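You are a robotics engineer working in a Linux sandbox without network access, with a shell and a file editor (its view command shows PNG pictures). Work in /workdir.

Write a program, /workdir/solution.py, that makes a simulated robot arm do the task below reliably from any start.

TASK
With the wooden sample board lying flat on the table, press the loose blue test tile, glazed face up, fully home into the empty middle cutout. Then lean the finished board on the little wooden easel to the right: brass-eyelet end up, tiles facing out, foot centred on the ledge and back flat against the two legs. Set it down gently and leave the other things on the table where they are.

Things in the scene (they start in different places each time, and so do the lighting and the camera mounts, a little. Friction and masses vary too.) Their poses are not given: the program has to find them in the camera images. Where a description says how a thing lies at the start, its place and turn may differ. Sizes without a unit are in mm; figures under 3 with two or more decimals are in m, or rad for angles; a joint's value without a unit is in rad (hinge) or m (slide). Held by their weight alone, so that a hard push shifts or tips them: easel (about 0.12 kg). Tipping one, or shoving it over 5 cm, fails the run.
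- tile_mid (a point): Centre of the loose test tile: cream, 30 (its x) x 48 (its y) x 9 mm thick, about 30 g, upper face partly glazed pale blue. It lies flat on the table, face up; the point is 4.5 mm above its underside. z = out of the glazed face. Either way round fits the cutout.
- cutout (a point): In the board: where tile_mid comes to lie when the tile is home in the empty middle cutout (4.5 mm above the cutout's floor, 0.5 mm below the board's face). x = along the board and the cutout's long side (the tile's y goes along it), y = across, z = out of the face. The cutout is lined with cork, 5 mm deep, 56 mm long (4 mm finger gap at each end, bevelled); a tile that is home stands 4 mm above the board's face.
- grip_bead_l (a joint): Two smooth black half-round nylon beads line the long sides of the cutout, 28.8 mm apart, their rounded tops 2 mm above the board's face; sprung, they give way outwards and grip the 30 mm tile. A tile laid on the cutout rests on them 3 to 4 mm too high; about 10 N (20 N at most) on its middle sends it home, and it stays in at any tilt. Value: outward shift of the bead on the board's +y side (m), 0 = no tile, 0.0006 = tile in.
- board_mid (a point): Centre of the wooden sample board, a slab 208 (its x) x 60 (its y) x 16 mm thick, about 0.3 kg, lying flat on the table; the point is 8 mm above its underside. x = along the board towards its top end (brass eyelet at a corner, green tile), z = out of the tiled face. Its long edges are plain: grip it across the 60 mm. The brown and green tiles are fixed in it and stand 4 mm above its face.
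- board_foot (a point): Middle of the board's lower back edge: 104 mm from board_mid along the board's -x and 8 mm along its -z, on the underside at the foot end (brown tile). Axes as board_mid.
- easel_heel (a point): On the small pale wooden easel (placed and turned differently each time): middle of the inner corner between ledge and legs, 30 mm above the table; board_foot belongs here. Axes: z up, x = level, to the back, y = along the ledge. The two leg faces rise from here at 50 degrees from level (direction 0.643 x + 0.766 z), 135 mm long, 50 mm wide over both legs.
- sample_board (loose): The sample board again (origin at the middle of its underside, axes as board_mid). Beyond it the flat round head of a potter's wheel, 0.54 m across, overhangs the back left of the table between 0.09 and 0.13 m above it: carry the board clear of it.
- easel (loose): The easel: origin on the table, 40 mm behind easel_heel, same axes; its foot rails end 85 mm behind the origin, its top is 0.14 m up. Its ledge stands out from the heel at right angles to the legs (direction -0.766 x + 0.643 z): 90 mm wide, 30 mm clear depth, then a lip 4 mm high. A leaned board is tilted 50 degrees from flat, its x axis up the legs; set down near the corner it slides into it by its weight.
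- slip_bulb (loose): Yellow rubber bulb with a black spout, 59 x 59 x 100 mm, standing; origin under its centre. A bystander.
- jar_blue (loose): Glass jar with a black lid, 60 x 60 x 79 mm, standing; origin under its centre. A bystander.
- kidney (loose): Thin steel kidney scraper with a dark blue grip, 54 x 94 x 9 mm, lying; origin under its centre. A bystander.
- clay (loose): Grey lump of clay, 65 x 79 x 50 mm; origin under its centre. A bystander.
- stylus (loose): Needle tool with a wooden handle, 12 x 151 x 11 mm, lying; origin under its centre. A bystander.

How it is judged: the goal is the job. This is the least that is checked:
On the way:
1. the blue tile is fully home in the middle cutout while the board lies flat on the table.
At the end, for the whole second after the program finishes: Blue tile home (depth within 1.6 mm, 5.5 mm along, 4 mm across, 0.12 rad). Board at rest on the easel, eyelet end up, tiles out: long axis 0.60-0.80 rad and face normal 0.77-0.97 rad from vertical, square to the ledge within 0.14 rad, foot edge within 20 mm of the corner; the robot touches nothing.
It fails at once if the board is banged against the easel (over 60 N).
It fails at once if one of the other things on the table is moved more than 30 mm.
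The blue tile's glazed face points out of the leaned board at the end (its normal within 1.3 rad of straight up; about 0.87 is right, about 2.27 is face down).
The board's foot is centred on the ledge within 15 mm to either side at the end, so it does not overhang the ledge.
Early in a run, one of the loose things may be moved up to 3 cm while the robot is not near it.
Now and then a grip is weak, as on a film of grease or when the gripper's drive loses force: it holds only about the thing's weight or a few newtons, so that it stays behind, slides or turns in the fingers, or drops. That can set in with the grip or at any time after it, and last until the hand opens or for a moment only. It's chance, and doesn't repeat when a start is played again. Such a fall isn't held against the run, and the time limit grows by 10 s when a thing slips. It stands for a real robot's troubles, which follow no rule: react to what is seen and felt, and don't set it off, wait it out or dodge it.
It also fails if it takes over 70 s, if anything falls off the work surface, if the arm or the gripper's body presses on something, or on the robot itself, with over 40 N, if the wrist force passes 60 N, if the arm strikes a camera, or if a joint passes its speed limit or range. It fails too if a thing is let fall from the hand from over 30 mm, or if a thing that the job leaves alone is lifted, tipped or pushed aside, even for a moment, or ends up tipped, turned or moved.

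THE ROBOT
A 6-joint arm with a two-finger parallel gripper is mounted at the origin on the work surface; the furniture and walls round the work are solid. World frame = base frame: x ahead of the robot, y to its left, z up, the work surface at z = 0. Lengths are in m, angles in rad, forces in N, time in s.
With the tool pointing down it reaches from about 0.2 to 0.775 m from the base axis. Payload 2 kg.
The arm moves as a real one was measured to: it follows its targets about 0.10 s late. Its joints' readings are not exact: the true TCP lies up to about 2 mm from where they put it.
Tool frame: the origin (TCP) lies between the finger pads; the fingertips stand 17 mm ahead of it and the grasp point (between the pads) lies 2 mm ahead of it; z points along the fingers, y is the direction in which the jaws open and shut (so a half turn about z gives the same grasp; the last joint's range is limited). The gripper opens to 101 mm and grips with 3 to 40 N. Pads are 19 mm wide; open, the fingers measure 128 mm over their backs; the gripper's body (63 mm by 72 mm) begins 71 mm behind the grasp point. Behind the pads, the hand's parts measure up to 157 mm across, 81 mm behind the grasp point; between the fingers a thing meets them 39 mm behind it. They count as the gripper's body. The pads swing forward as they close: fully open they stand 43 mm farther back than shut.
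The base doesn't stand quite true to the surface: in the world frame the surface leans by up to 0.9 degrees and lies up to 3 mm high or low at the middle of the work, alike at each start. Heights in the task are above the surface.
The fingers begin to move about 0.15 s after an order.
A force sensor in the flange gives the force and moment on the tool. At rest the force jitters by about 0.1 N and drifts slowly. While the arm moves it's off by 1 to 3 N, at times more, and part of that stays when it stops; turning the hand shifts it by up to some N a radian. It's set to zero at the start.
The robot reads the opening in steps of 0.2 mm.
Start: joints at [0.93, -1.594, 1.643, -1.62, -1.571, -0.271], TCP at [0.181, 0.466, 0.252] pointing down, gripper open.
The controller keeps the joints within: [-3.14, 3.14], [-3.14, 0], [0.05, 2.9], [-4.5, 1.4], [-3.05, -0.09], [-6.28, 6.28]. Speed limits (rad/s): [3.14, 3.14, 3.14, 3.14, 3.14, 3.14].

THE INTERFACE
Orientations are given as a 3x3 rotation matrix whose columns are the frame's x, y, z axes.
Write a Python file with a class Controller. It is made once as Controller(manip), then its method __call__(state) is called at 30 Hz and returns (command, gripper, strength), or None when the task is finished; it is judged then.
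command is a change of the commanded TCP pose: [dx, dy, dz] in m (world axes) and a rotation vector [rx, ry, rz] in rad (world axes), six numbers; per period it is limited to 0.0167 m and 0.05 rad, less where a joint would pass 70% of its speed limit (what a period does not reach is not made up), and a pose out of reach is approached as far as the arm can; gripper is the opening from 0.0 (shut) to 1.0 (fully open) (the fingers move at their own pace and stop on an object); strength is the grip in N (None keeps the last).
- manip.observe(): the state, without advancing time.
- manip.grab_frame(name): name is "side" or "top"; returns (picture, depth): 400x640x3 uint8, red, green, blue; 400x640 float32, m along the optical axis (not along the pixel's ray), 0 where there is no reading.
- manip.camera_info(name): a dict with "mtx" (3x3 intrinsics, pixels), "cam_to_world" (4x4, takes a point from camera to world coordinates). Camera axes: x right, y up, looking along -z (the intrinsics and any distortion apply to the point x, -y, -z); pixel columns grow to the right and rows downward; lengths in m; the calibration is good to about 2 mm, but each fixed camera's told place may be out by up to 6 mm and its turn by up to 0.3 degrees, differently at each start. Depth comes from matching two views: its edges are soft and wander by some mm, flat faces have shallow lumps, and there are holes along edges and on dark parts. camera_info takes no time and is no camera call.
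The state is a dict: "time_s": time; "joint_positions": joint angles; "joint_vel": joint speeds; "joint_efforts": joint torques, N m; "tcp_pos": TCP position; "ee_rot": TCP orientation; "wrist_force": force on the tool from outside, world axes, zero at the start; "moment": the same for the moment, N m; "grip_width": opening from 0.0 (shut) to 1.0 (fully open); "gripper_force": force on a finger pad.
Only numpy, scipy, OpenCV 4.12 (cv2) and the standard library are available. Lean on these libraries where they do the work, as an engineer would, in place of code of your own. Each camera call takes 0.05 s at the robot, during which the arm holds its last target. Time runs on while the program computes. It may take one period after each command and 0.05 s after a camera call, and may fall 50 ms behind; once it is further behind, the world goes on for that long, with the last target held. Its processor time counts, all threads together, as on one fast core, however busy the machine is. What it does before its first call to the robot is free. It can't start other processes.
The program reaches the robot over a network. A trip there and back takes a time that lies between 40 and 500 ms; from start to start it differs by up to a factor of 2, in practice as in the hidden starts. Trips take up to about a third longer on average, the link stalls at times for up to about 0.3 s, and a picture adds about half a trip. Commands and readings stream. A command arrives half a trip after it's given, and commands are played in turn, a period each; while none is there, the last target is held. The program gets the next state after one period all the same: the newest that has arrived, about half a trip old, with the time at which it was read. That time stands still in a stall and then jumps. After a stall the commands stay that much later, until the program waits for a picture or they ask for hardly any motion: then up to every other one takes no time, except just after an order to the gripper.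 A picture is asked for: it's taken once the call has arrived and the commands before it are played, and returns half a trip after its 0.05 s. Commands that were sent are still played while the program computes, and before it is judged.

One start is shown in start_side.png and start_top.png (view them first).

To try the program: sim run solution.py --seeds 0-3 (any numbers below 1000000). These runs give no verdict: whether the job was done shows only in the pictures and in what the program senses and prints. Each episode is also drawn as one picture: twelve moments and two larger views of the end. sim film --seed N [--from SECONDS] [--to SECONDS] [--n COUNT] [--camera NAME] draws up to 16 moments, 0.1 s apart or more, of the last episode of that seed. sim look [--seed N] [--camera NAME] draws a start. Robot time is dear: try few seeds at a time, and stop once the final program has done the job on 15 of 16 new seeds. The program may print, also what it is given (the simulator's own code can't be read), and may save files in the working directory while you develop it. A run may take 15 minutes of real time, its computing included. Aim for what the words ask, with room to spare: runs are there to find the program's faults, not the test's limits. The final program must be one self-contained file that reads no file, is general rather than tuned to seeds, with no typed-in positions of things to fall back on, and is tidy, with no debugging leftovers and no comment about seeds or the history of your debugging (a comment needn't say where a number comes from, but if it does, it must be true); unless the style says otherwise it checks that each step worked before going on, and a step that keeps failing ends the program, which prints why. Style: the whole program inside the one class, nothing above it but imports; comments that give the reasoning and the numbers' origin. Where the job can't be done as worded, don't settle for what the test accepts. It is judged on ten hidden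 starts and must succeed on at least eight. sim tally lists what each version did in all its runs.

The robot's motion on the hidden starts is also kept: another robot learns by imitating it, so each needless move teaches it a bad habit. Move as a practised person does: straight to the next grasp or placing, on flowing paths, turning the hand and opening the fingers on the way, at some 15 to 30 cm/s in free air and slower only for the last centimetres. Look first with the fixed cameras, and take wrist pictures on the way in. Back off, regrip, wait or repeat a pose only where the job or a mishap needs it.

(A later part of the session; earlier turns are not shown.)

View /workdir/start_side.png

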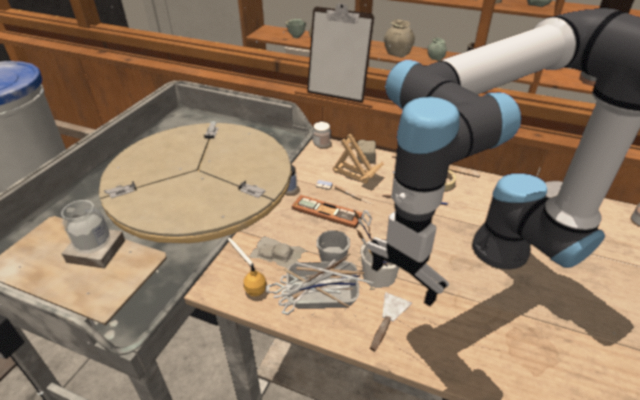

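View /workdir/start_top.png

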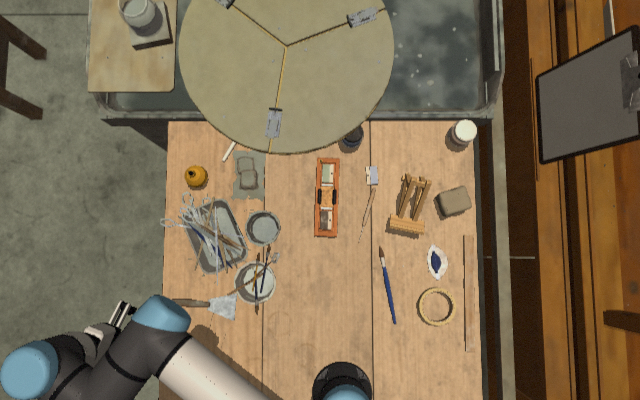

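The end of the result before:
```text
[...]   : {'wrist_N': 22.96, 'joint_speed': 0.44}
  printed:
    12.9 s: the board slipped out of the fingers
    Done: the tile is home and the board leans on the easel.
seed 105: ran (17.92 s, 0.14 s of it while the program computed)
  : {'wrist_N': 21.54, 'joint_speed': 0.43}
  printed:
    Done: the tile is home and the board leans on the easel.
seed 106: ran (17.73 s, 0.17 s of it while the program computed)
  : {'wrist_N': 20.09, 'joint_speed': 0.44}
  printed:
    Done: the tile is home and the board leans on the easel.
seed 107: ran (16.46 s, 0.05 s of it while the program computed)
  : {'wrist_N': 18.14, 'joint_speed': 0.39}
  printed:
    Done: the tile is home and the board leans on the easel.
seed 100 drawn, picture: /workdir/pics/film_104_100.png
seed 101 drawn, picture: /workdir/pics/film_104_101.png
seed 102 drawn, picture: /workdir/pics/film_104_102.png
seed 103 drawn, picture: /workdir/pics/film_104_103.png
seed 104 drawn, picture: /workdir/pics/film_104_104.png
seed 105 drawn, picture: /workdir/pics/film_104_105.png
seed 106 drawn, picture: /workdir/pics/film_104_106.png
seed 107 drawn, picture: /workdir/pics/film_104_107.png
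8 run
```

```bash
cd /workdir; cat > ends.py <<'E'
import sys,cv2,numpy as np
o=[]
for f in sys.argv[1:]:
    im=cv2.imread(f);a=cv2.resize(im[780:980,290:490],(480,480),interpolation=2);b=cv2.resize(im[780:910,820:980],(480,390),interpolation=2);o.append(np.vstack([a,b]))
cv2.imwrite('a.png',np.vstack([np.hstack(o[:4]),np.hstack(o[4:8])]))
E
python3 ends.py pics/film_104_10?.png; sim film --seed 104 --from 10.8 --to 14 --n 8
```

View /workdir/a.png

View /workdir/pics/film_104_104.png

```text
picture: /workdir/pics/part_1_104.png
```

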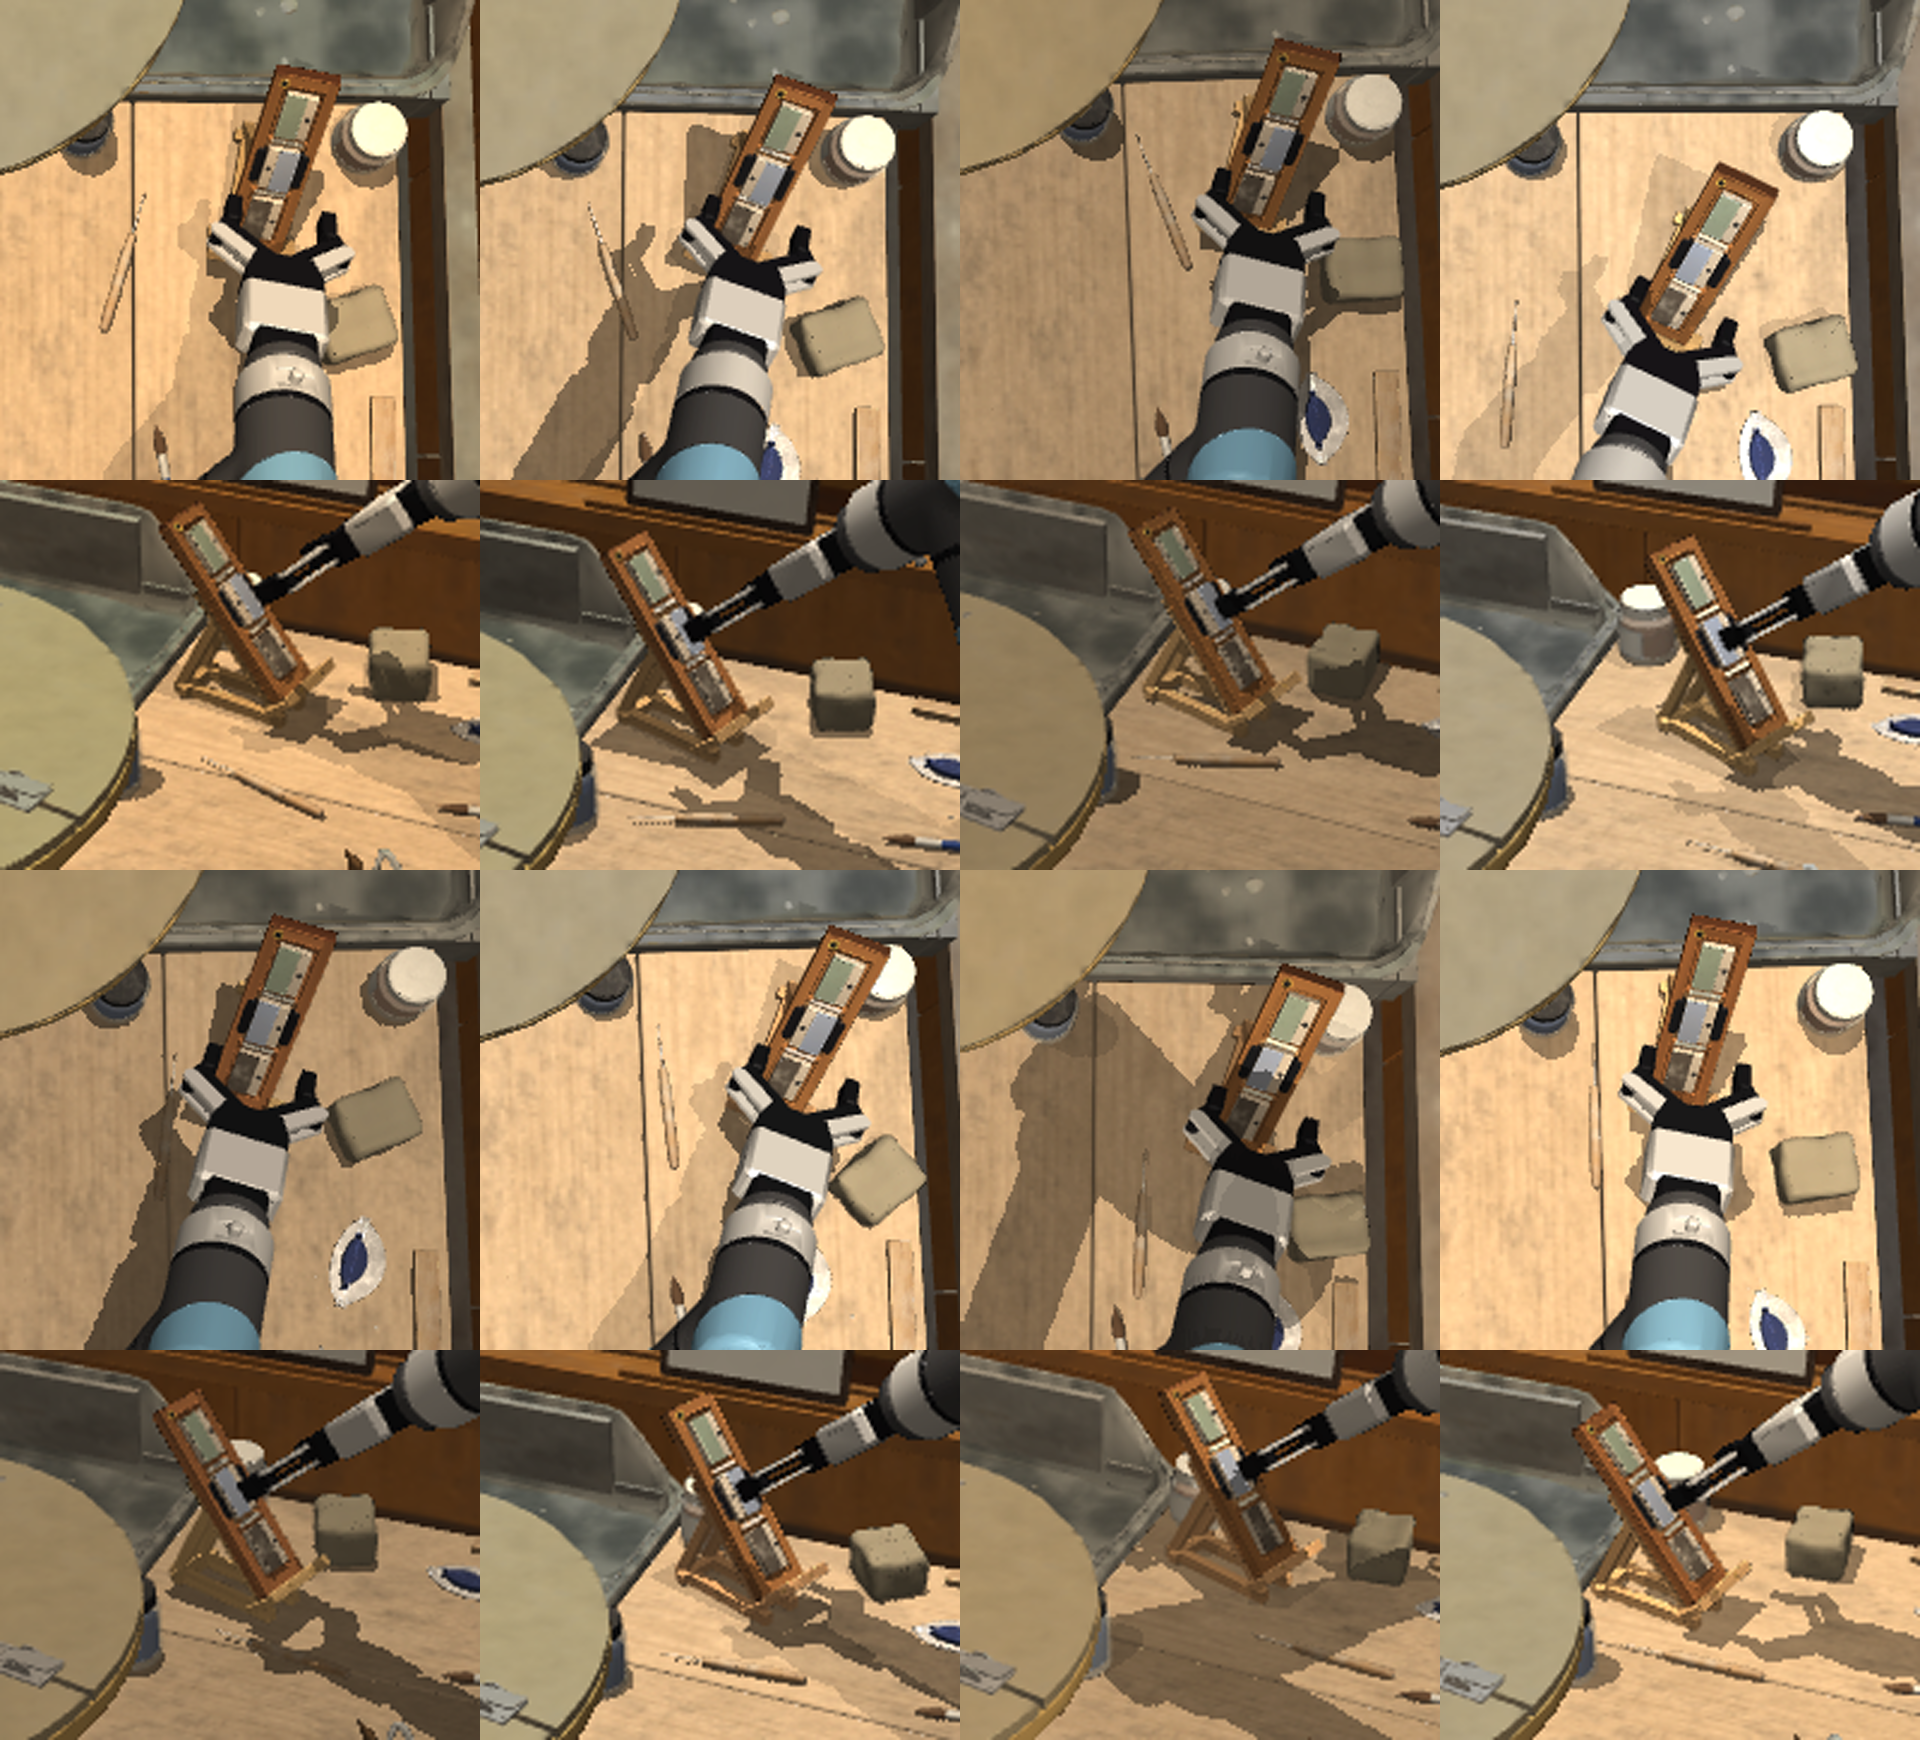

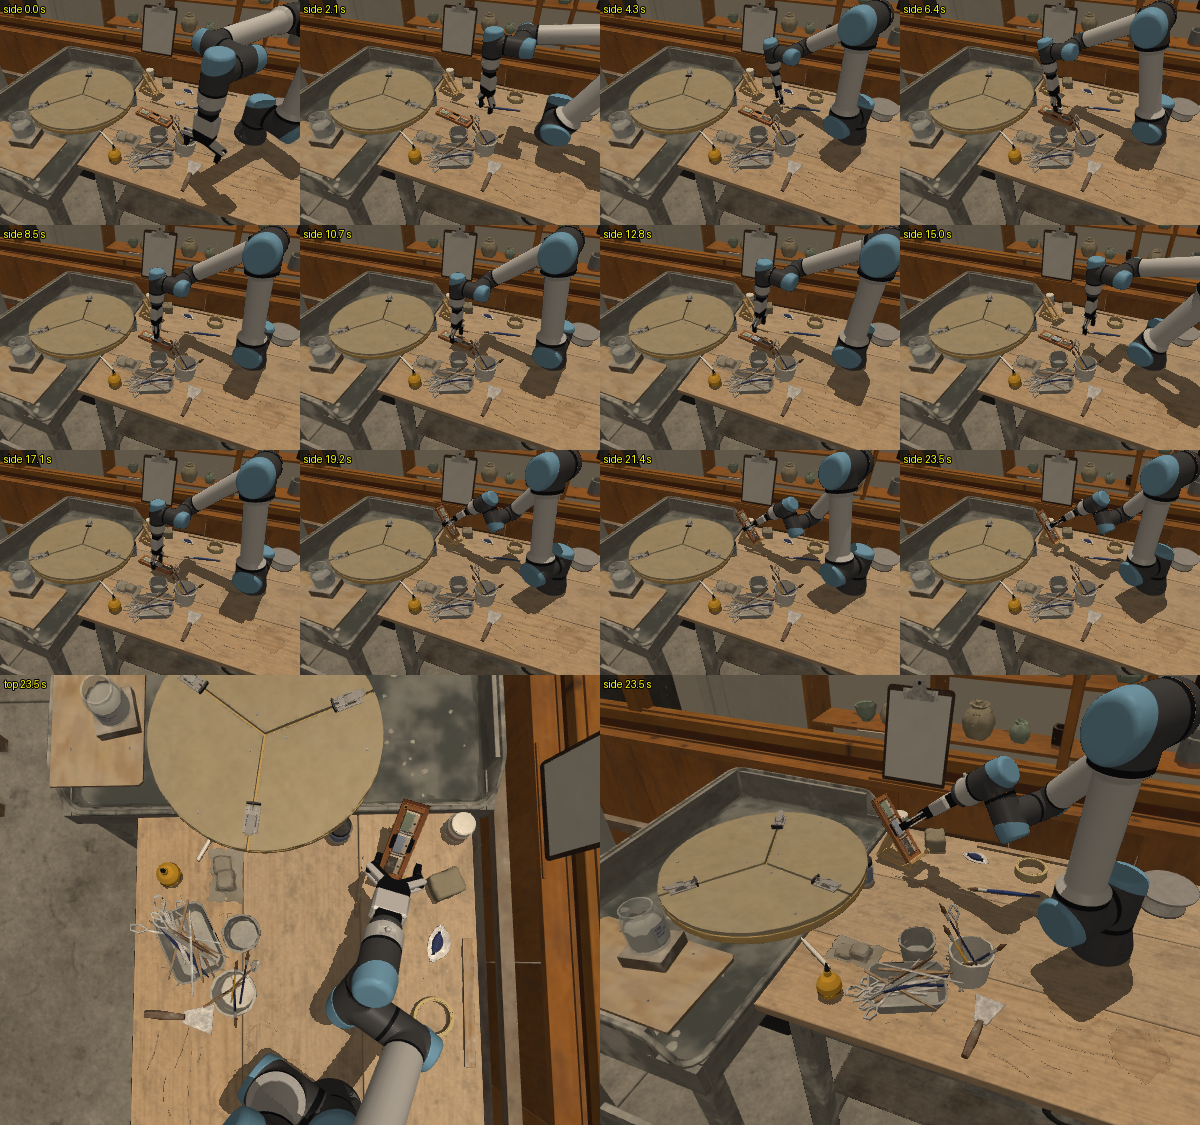

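```bash
cd /workdir; sim run solution.py --seeds 108-115 | sed 's/peaks (forces.*limit)//' | grep -v drawn; python3 ends.py $(ls pics/film_*_10[89].png pics/film_*_11?.png); F=""; for s in $(seq 100 115); do F="$F $(sim film --seed $s --n 2 --camera top | awk '{print $2}')"; done; python3 - $F <<'E'
import sys,cv2,numpy as np
o=[]
for f in sys.argv[1:]:
    im=cv2.imread(f);h,w=im.shape[:2];w//=2;a,b=(cv2.cvtColor(x,cv2.COLOR_BGR2GRAY) for x in (im[:,:w],im[:,w:]))
    d=np.dstack([a,a,b])[int(.25*h):int(.72*h),int(.2*w):int(.85*w)];o.append(cv2.resize(d,(660,358),interpolation=2))
o+=[o[0]*0]*2
cv2.imwrite('b.png',np.vstack([np.hstack(o[i:i+3]) for i in range(0,18,3)]))
E
```

View /workdir/a.png

View /workdir/b.png

```text
seed 108: ran (17.67 s, 0.17 s of it while the program computed)
  : {'wrist_N': 21.08, 'joint_speed': 0.34}
  printed:
    Done: the tile is home and the board leans on the easel.
seed 109: ran (18.79 s, 0.07 s of it while the program computed)
  : {'wrist_N': 22.1, 'joint_speed': 0.35}
  printed:
    Done: the tile is home and the board leans on the easel.
seed 110: ran (18.64 s, 0.05 s of it while the program computed)
  : {'wrist_N': 21.22, 'joint_speed': 0.44}
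  printed:
    Done: the tile is home and the board leans on the easel.
seed 111: ran (17.85 s, 0.08 s of it while the program computed)
  : {'wrist_N': 19.2, 'joint_speed': 0.41}
  printed:
    Done: the tile is home and the board leans on the easel.
seed 112: ran (17.98 s, 0.26 s of it while the program computed)
  : {'wrist_N': 19.92, 'joint_speed': 0.4}
  printed:
    Done: the tile is home and the board leans on the easel.
seed 113: ran (18.17 s, 0.13 s of it while the program computed)
  : {'wrist_N': 20.97, 'joint_speed': 0.41}
  printed:
    Done: the tile is home and the board leans on the easel.
seed 114: ran (18.77 s, 0.17 s of it while the program computed)
  : {'wrist_N': 20.53, 'joint_speed': 0.35}
  printed:
    Done: the tile is home and the board leans on the easel.
seed 115: ran (22.02 s, 0.21 s of it while the program computed)
  : {'wrist_N': 20.03, 'joint_speed': 0.38}
  printed:
    5.8 s: the tile slipped out of the fingers
    Done: the tile is home and the board leans on the easel.
8 run
```

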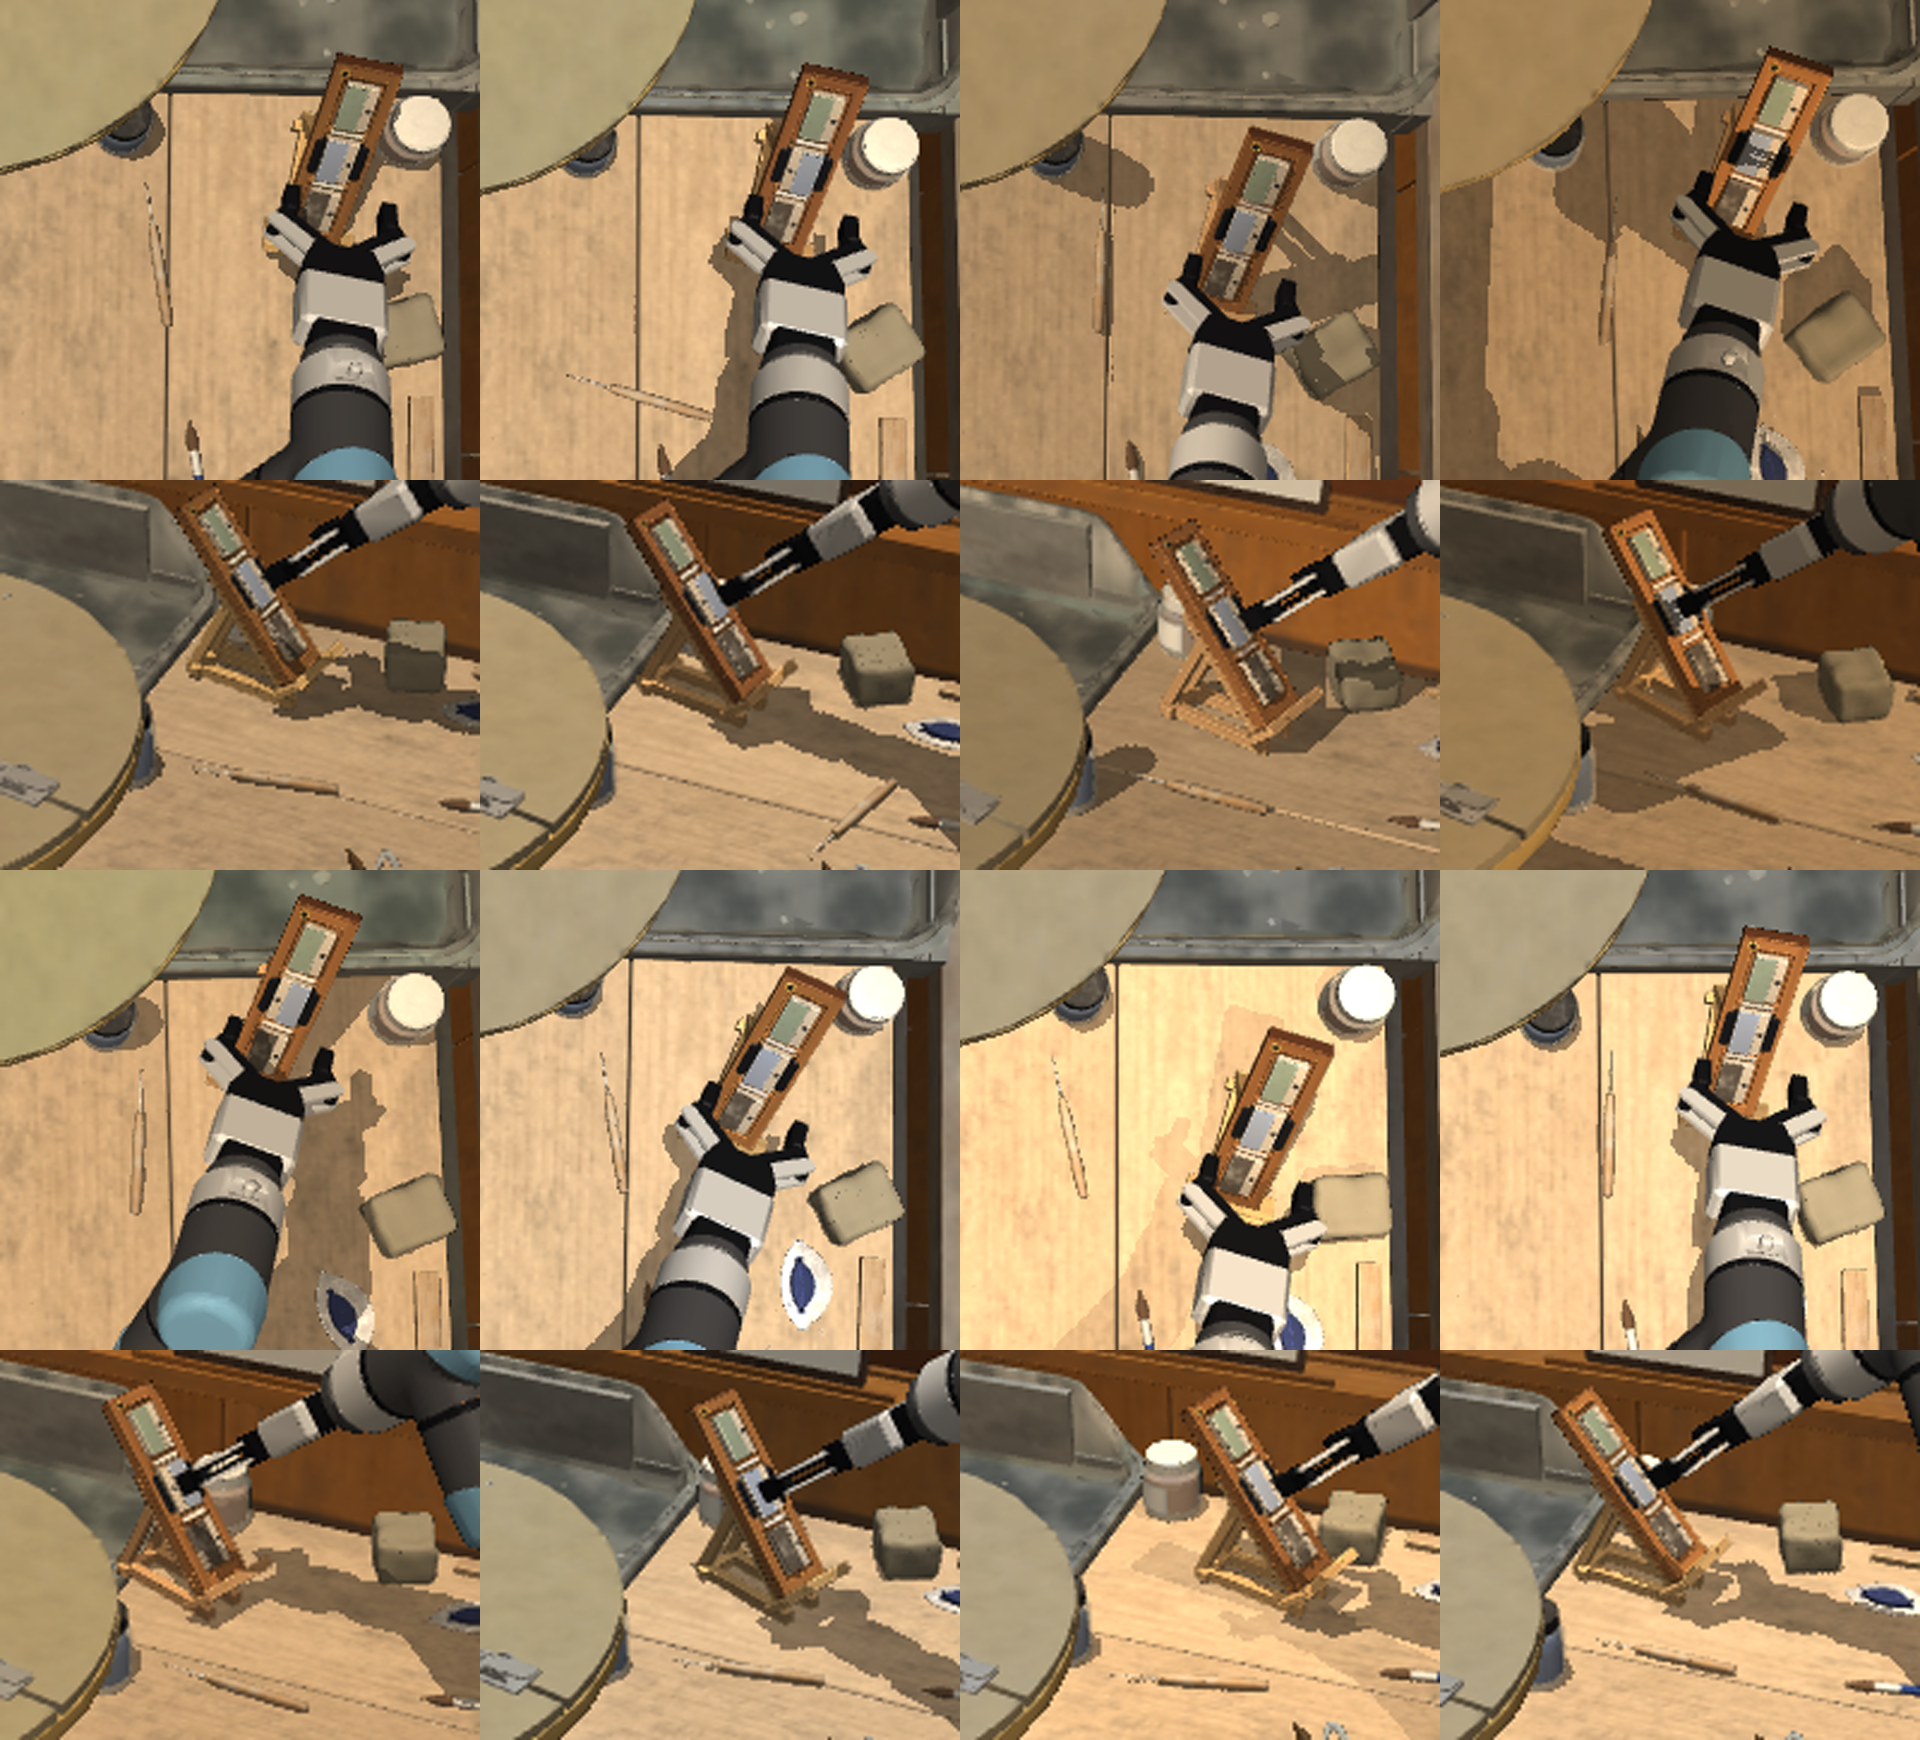

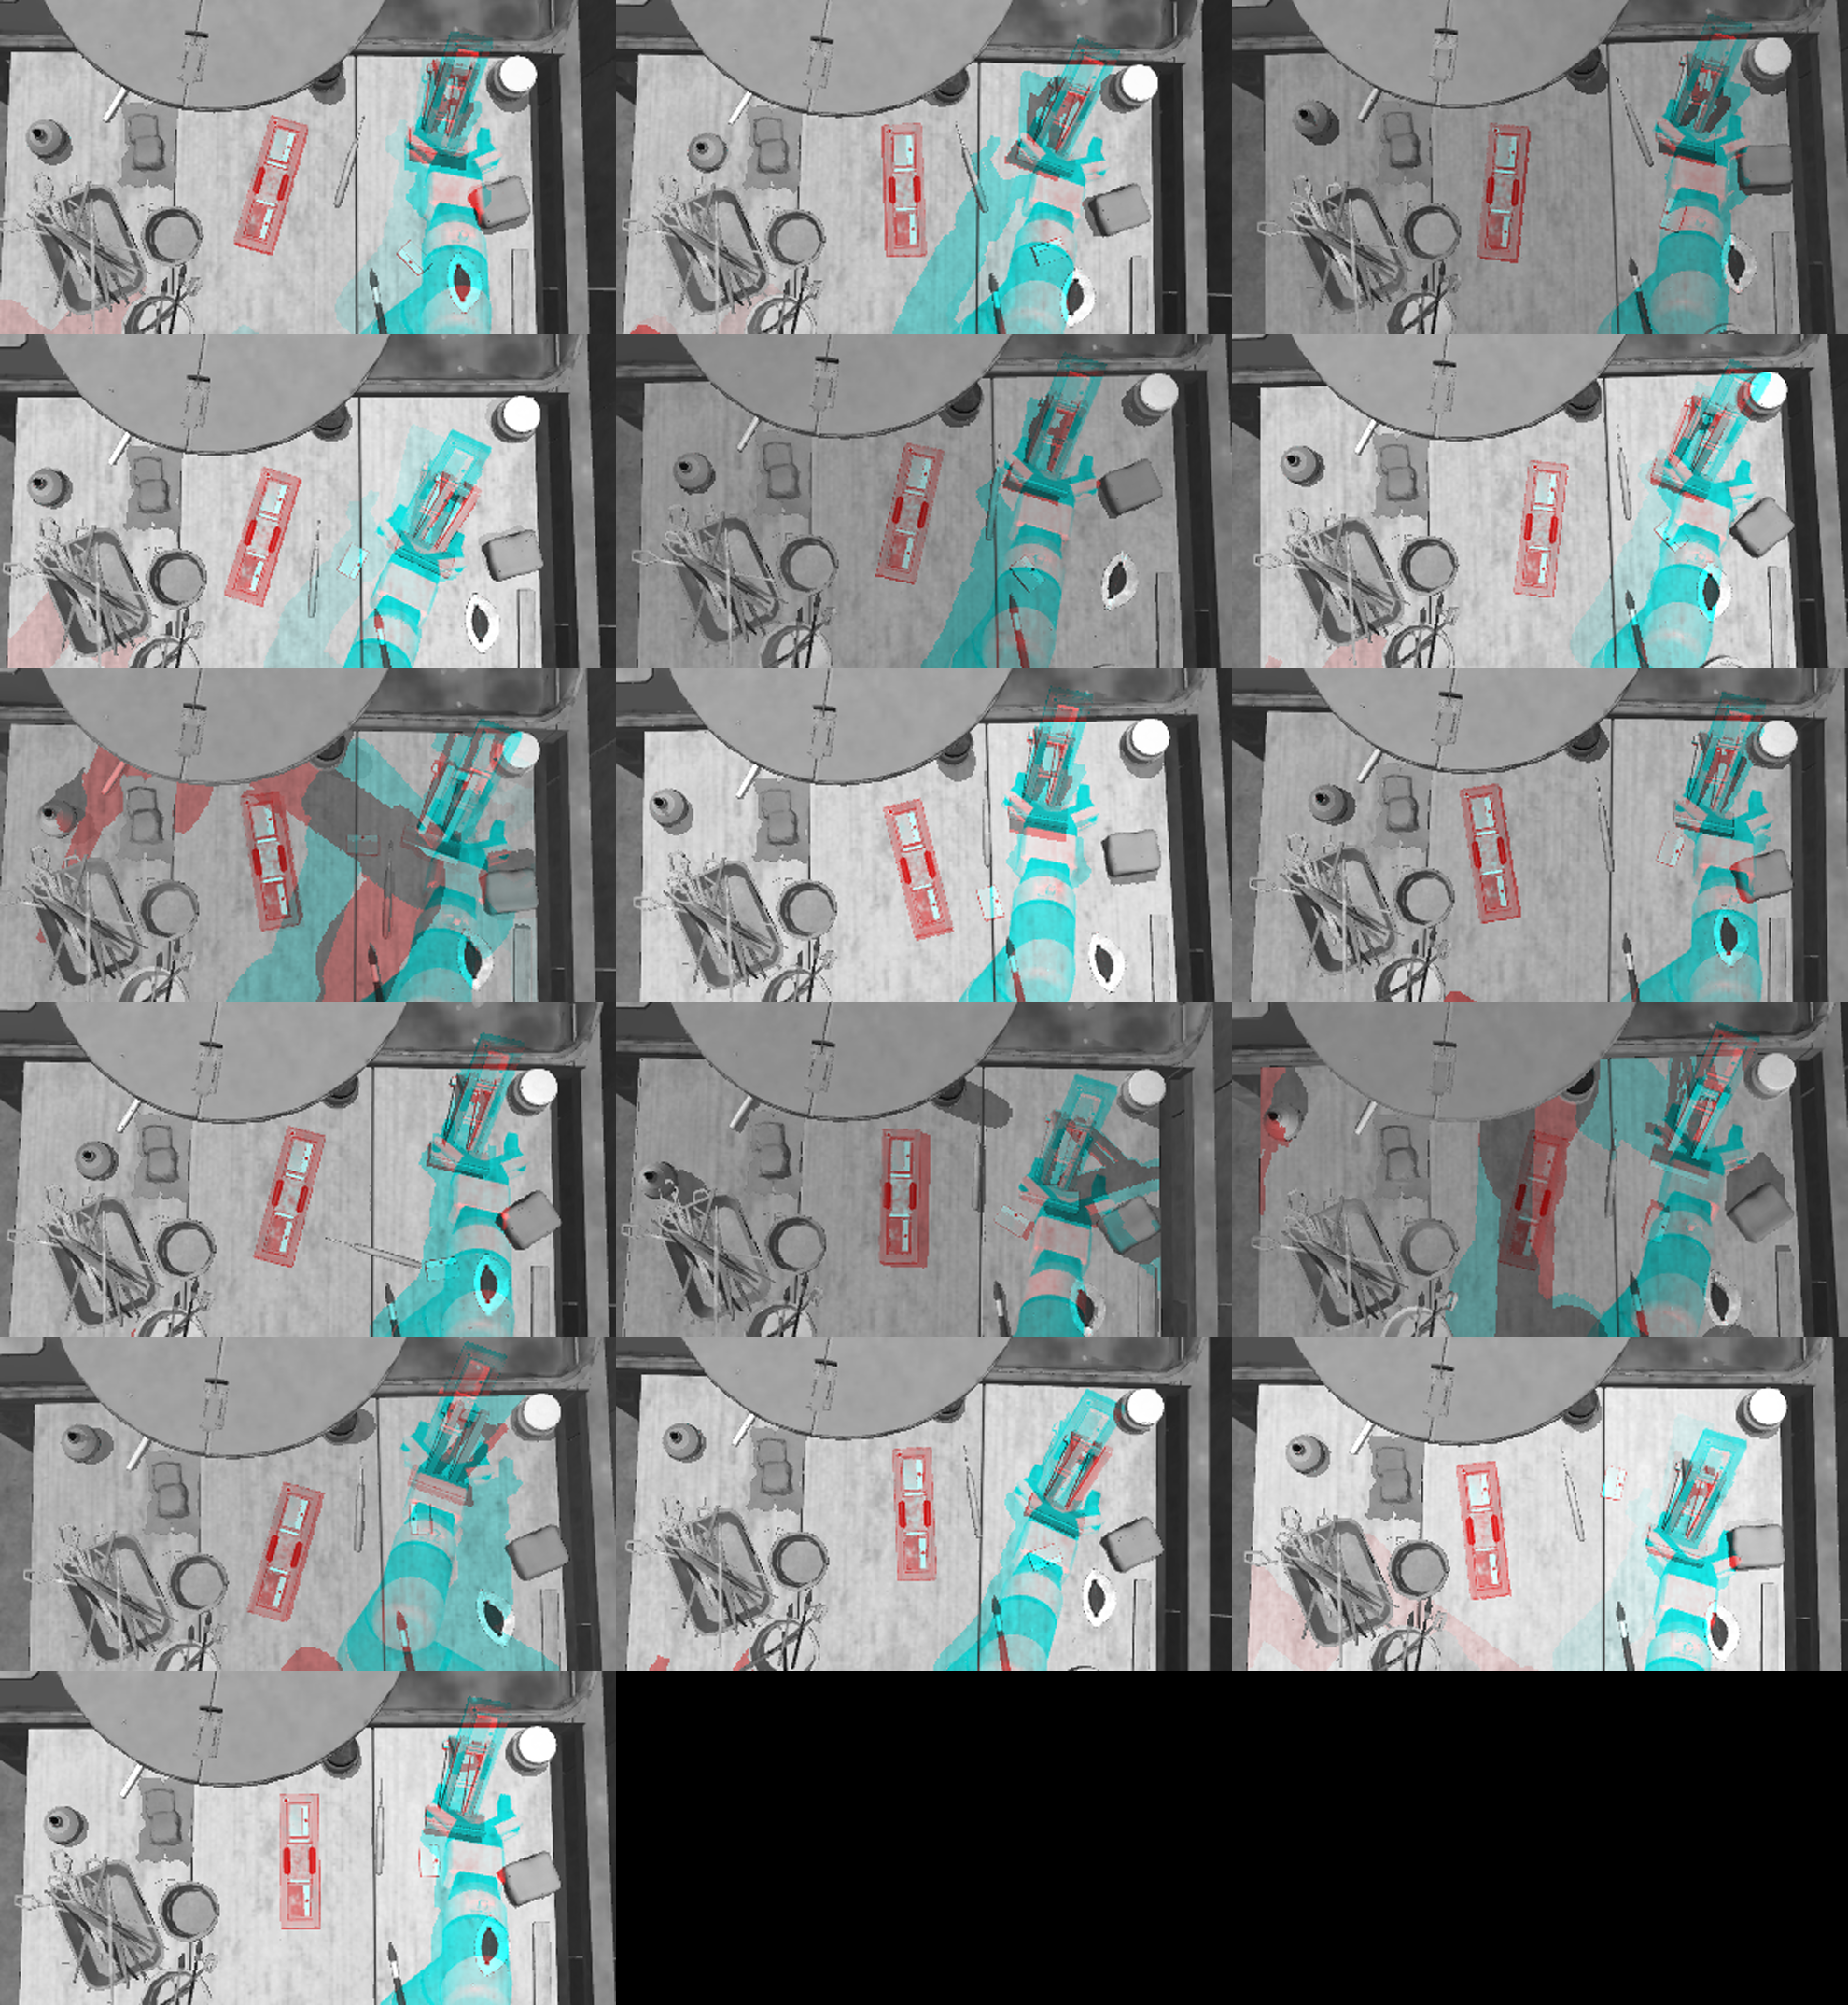

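```bash
cd /workdir; F=""; for s in 103 105 106 111 112 113; do F="$F $(sim film --seed $s --n 3 --camera side | awk '{print $2}')"; done; python3 - $F <<'E'
import sys,cv2,numpy as np
o=[]
for f in sys.argv[1:]:
    im=cv2.imread(f,0);H,W=im.shape
    fr=[im[:,i*W//3:(i+1)*W//3] for i in range(3)] if W>3*H else [im[:H//2,:W//2],im[:H//2,W//2:],im[H//2:,:W//2]]
    h,w=fr[0].shape
    o.append(np.vstack([cv2.resize(np.dstack([a,a,b])[int(.22*h):int(.55*h),int(.38*w):int(.63*w)],(320,320),interpolation=2) for a,b in (fr[:2],fr[1:])]))
cv2.imwrite('b.png',np.hstack(o))
E
grep -n -i -E "dbg|seed|pickle|open\(|todo" solution.py; sim tally | tail -5
```

View /workdir/b.png

```text
version 14, dev.py: 4 runs, on seeds 0-3; peak wrist force 26 N, highest fall 26 mm, largest shift of a thing to be left alone 32 mm
version 15, dev.py: 10 runs, on seeds 19-28; peak wrist force 22 N, highest fall 1 mm, largest shift of a thing to be left alone 0 mm
version 16, dev.py: 6 runs, on seeds 0-5; peak wrist force 23 N, highest fall 1 mm, largest shift of a thing to be left alone 0 mm
version 17, dev.py: 5 runs, on seeds 0-1,3-5; peak wrist force 55 N, highest fall 41 mm, largest shift of a thing to be left alone 76 mm
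version 18, solution.py as it stands: 16 runs, on seeds 100-115; peak wrist force 24 N, highest fall 1 mm, largest shift of a thing to be left alone 0 mm
```

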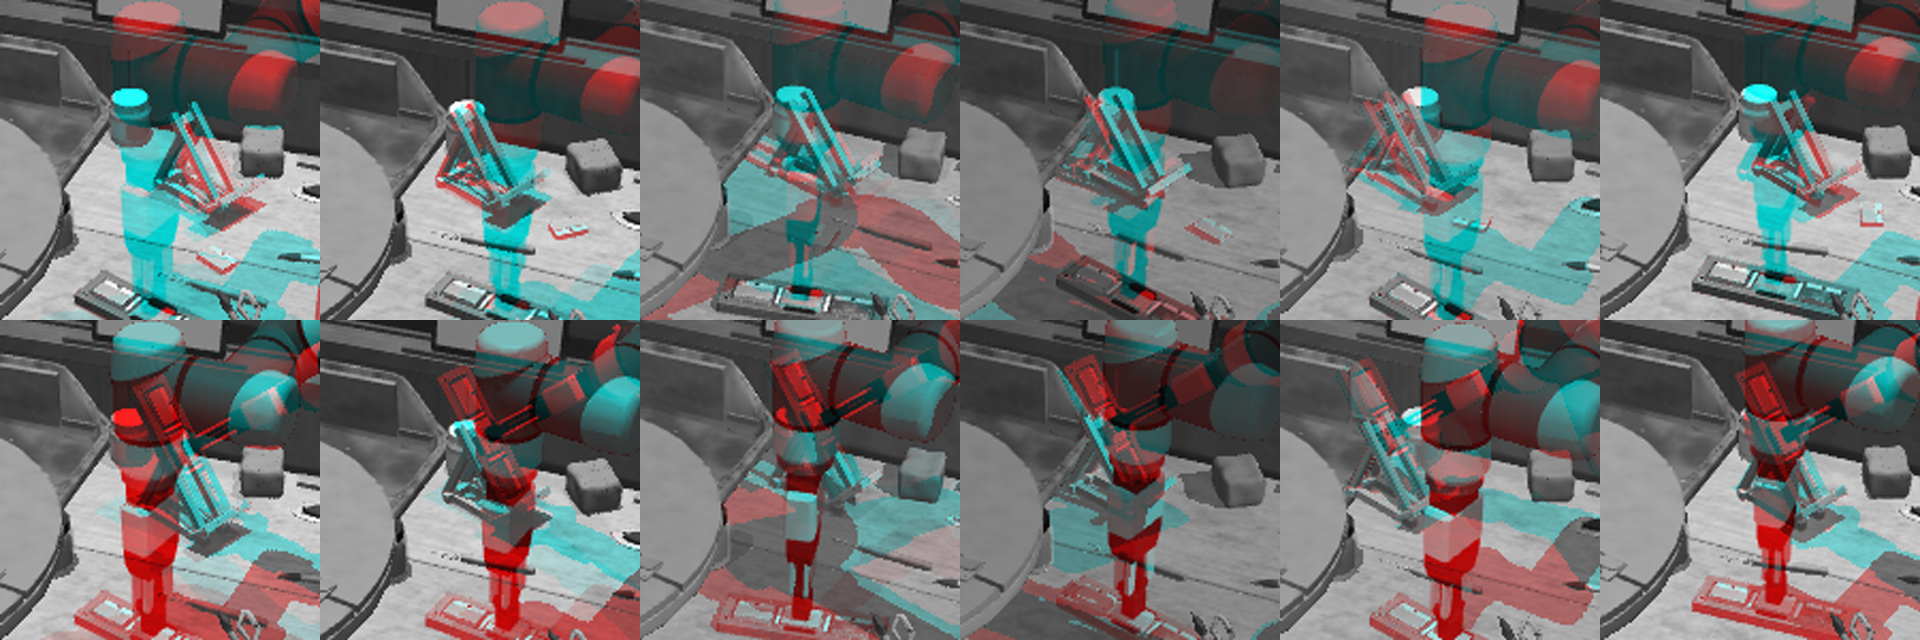

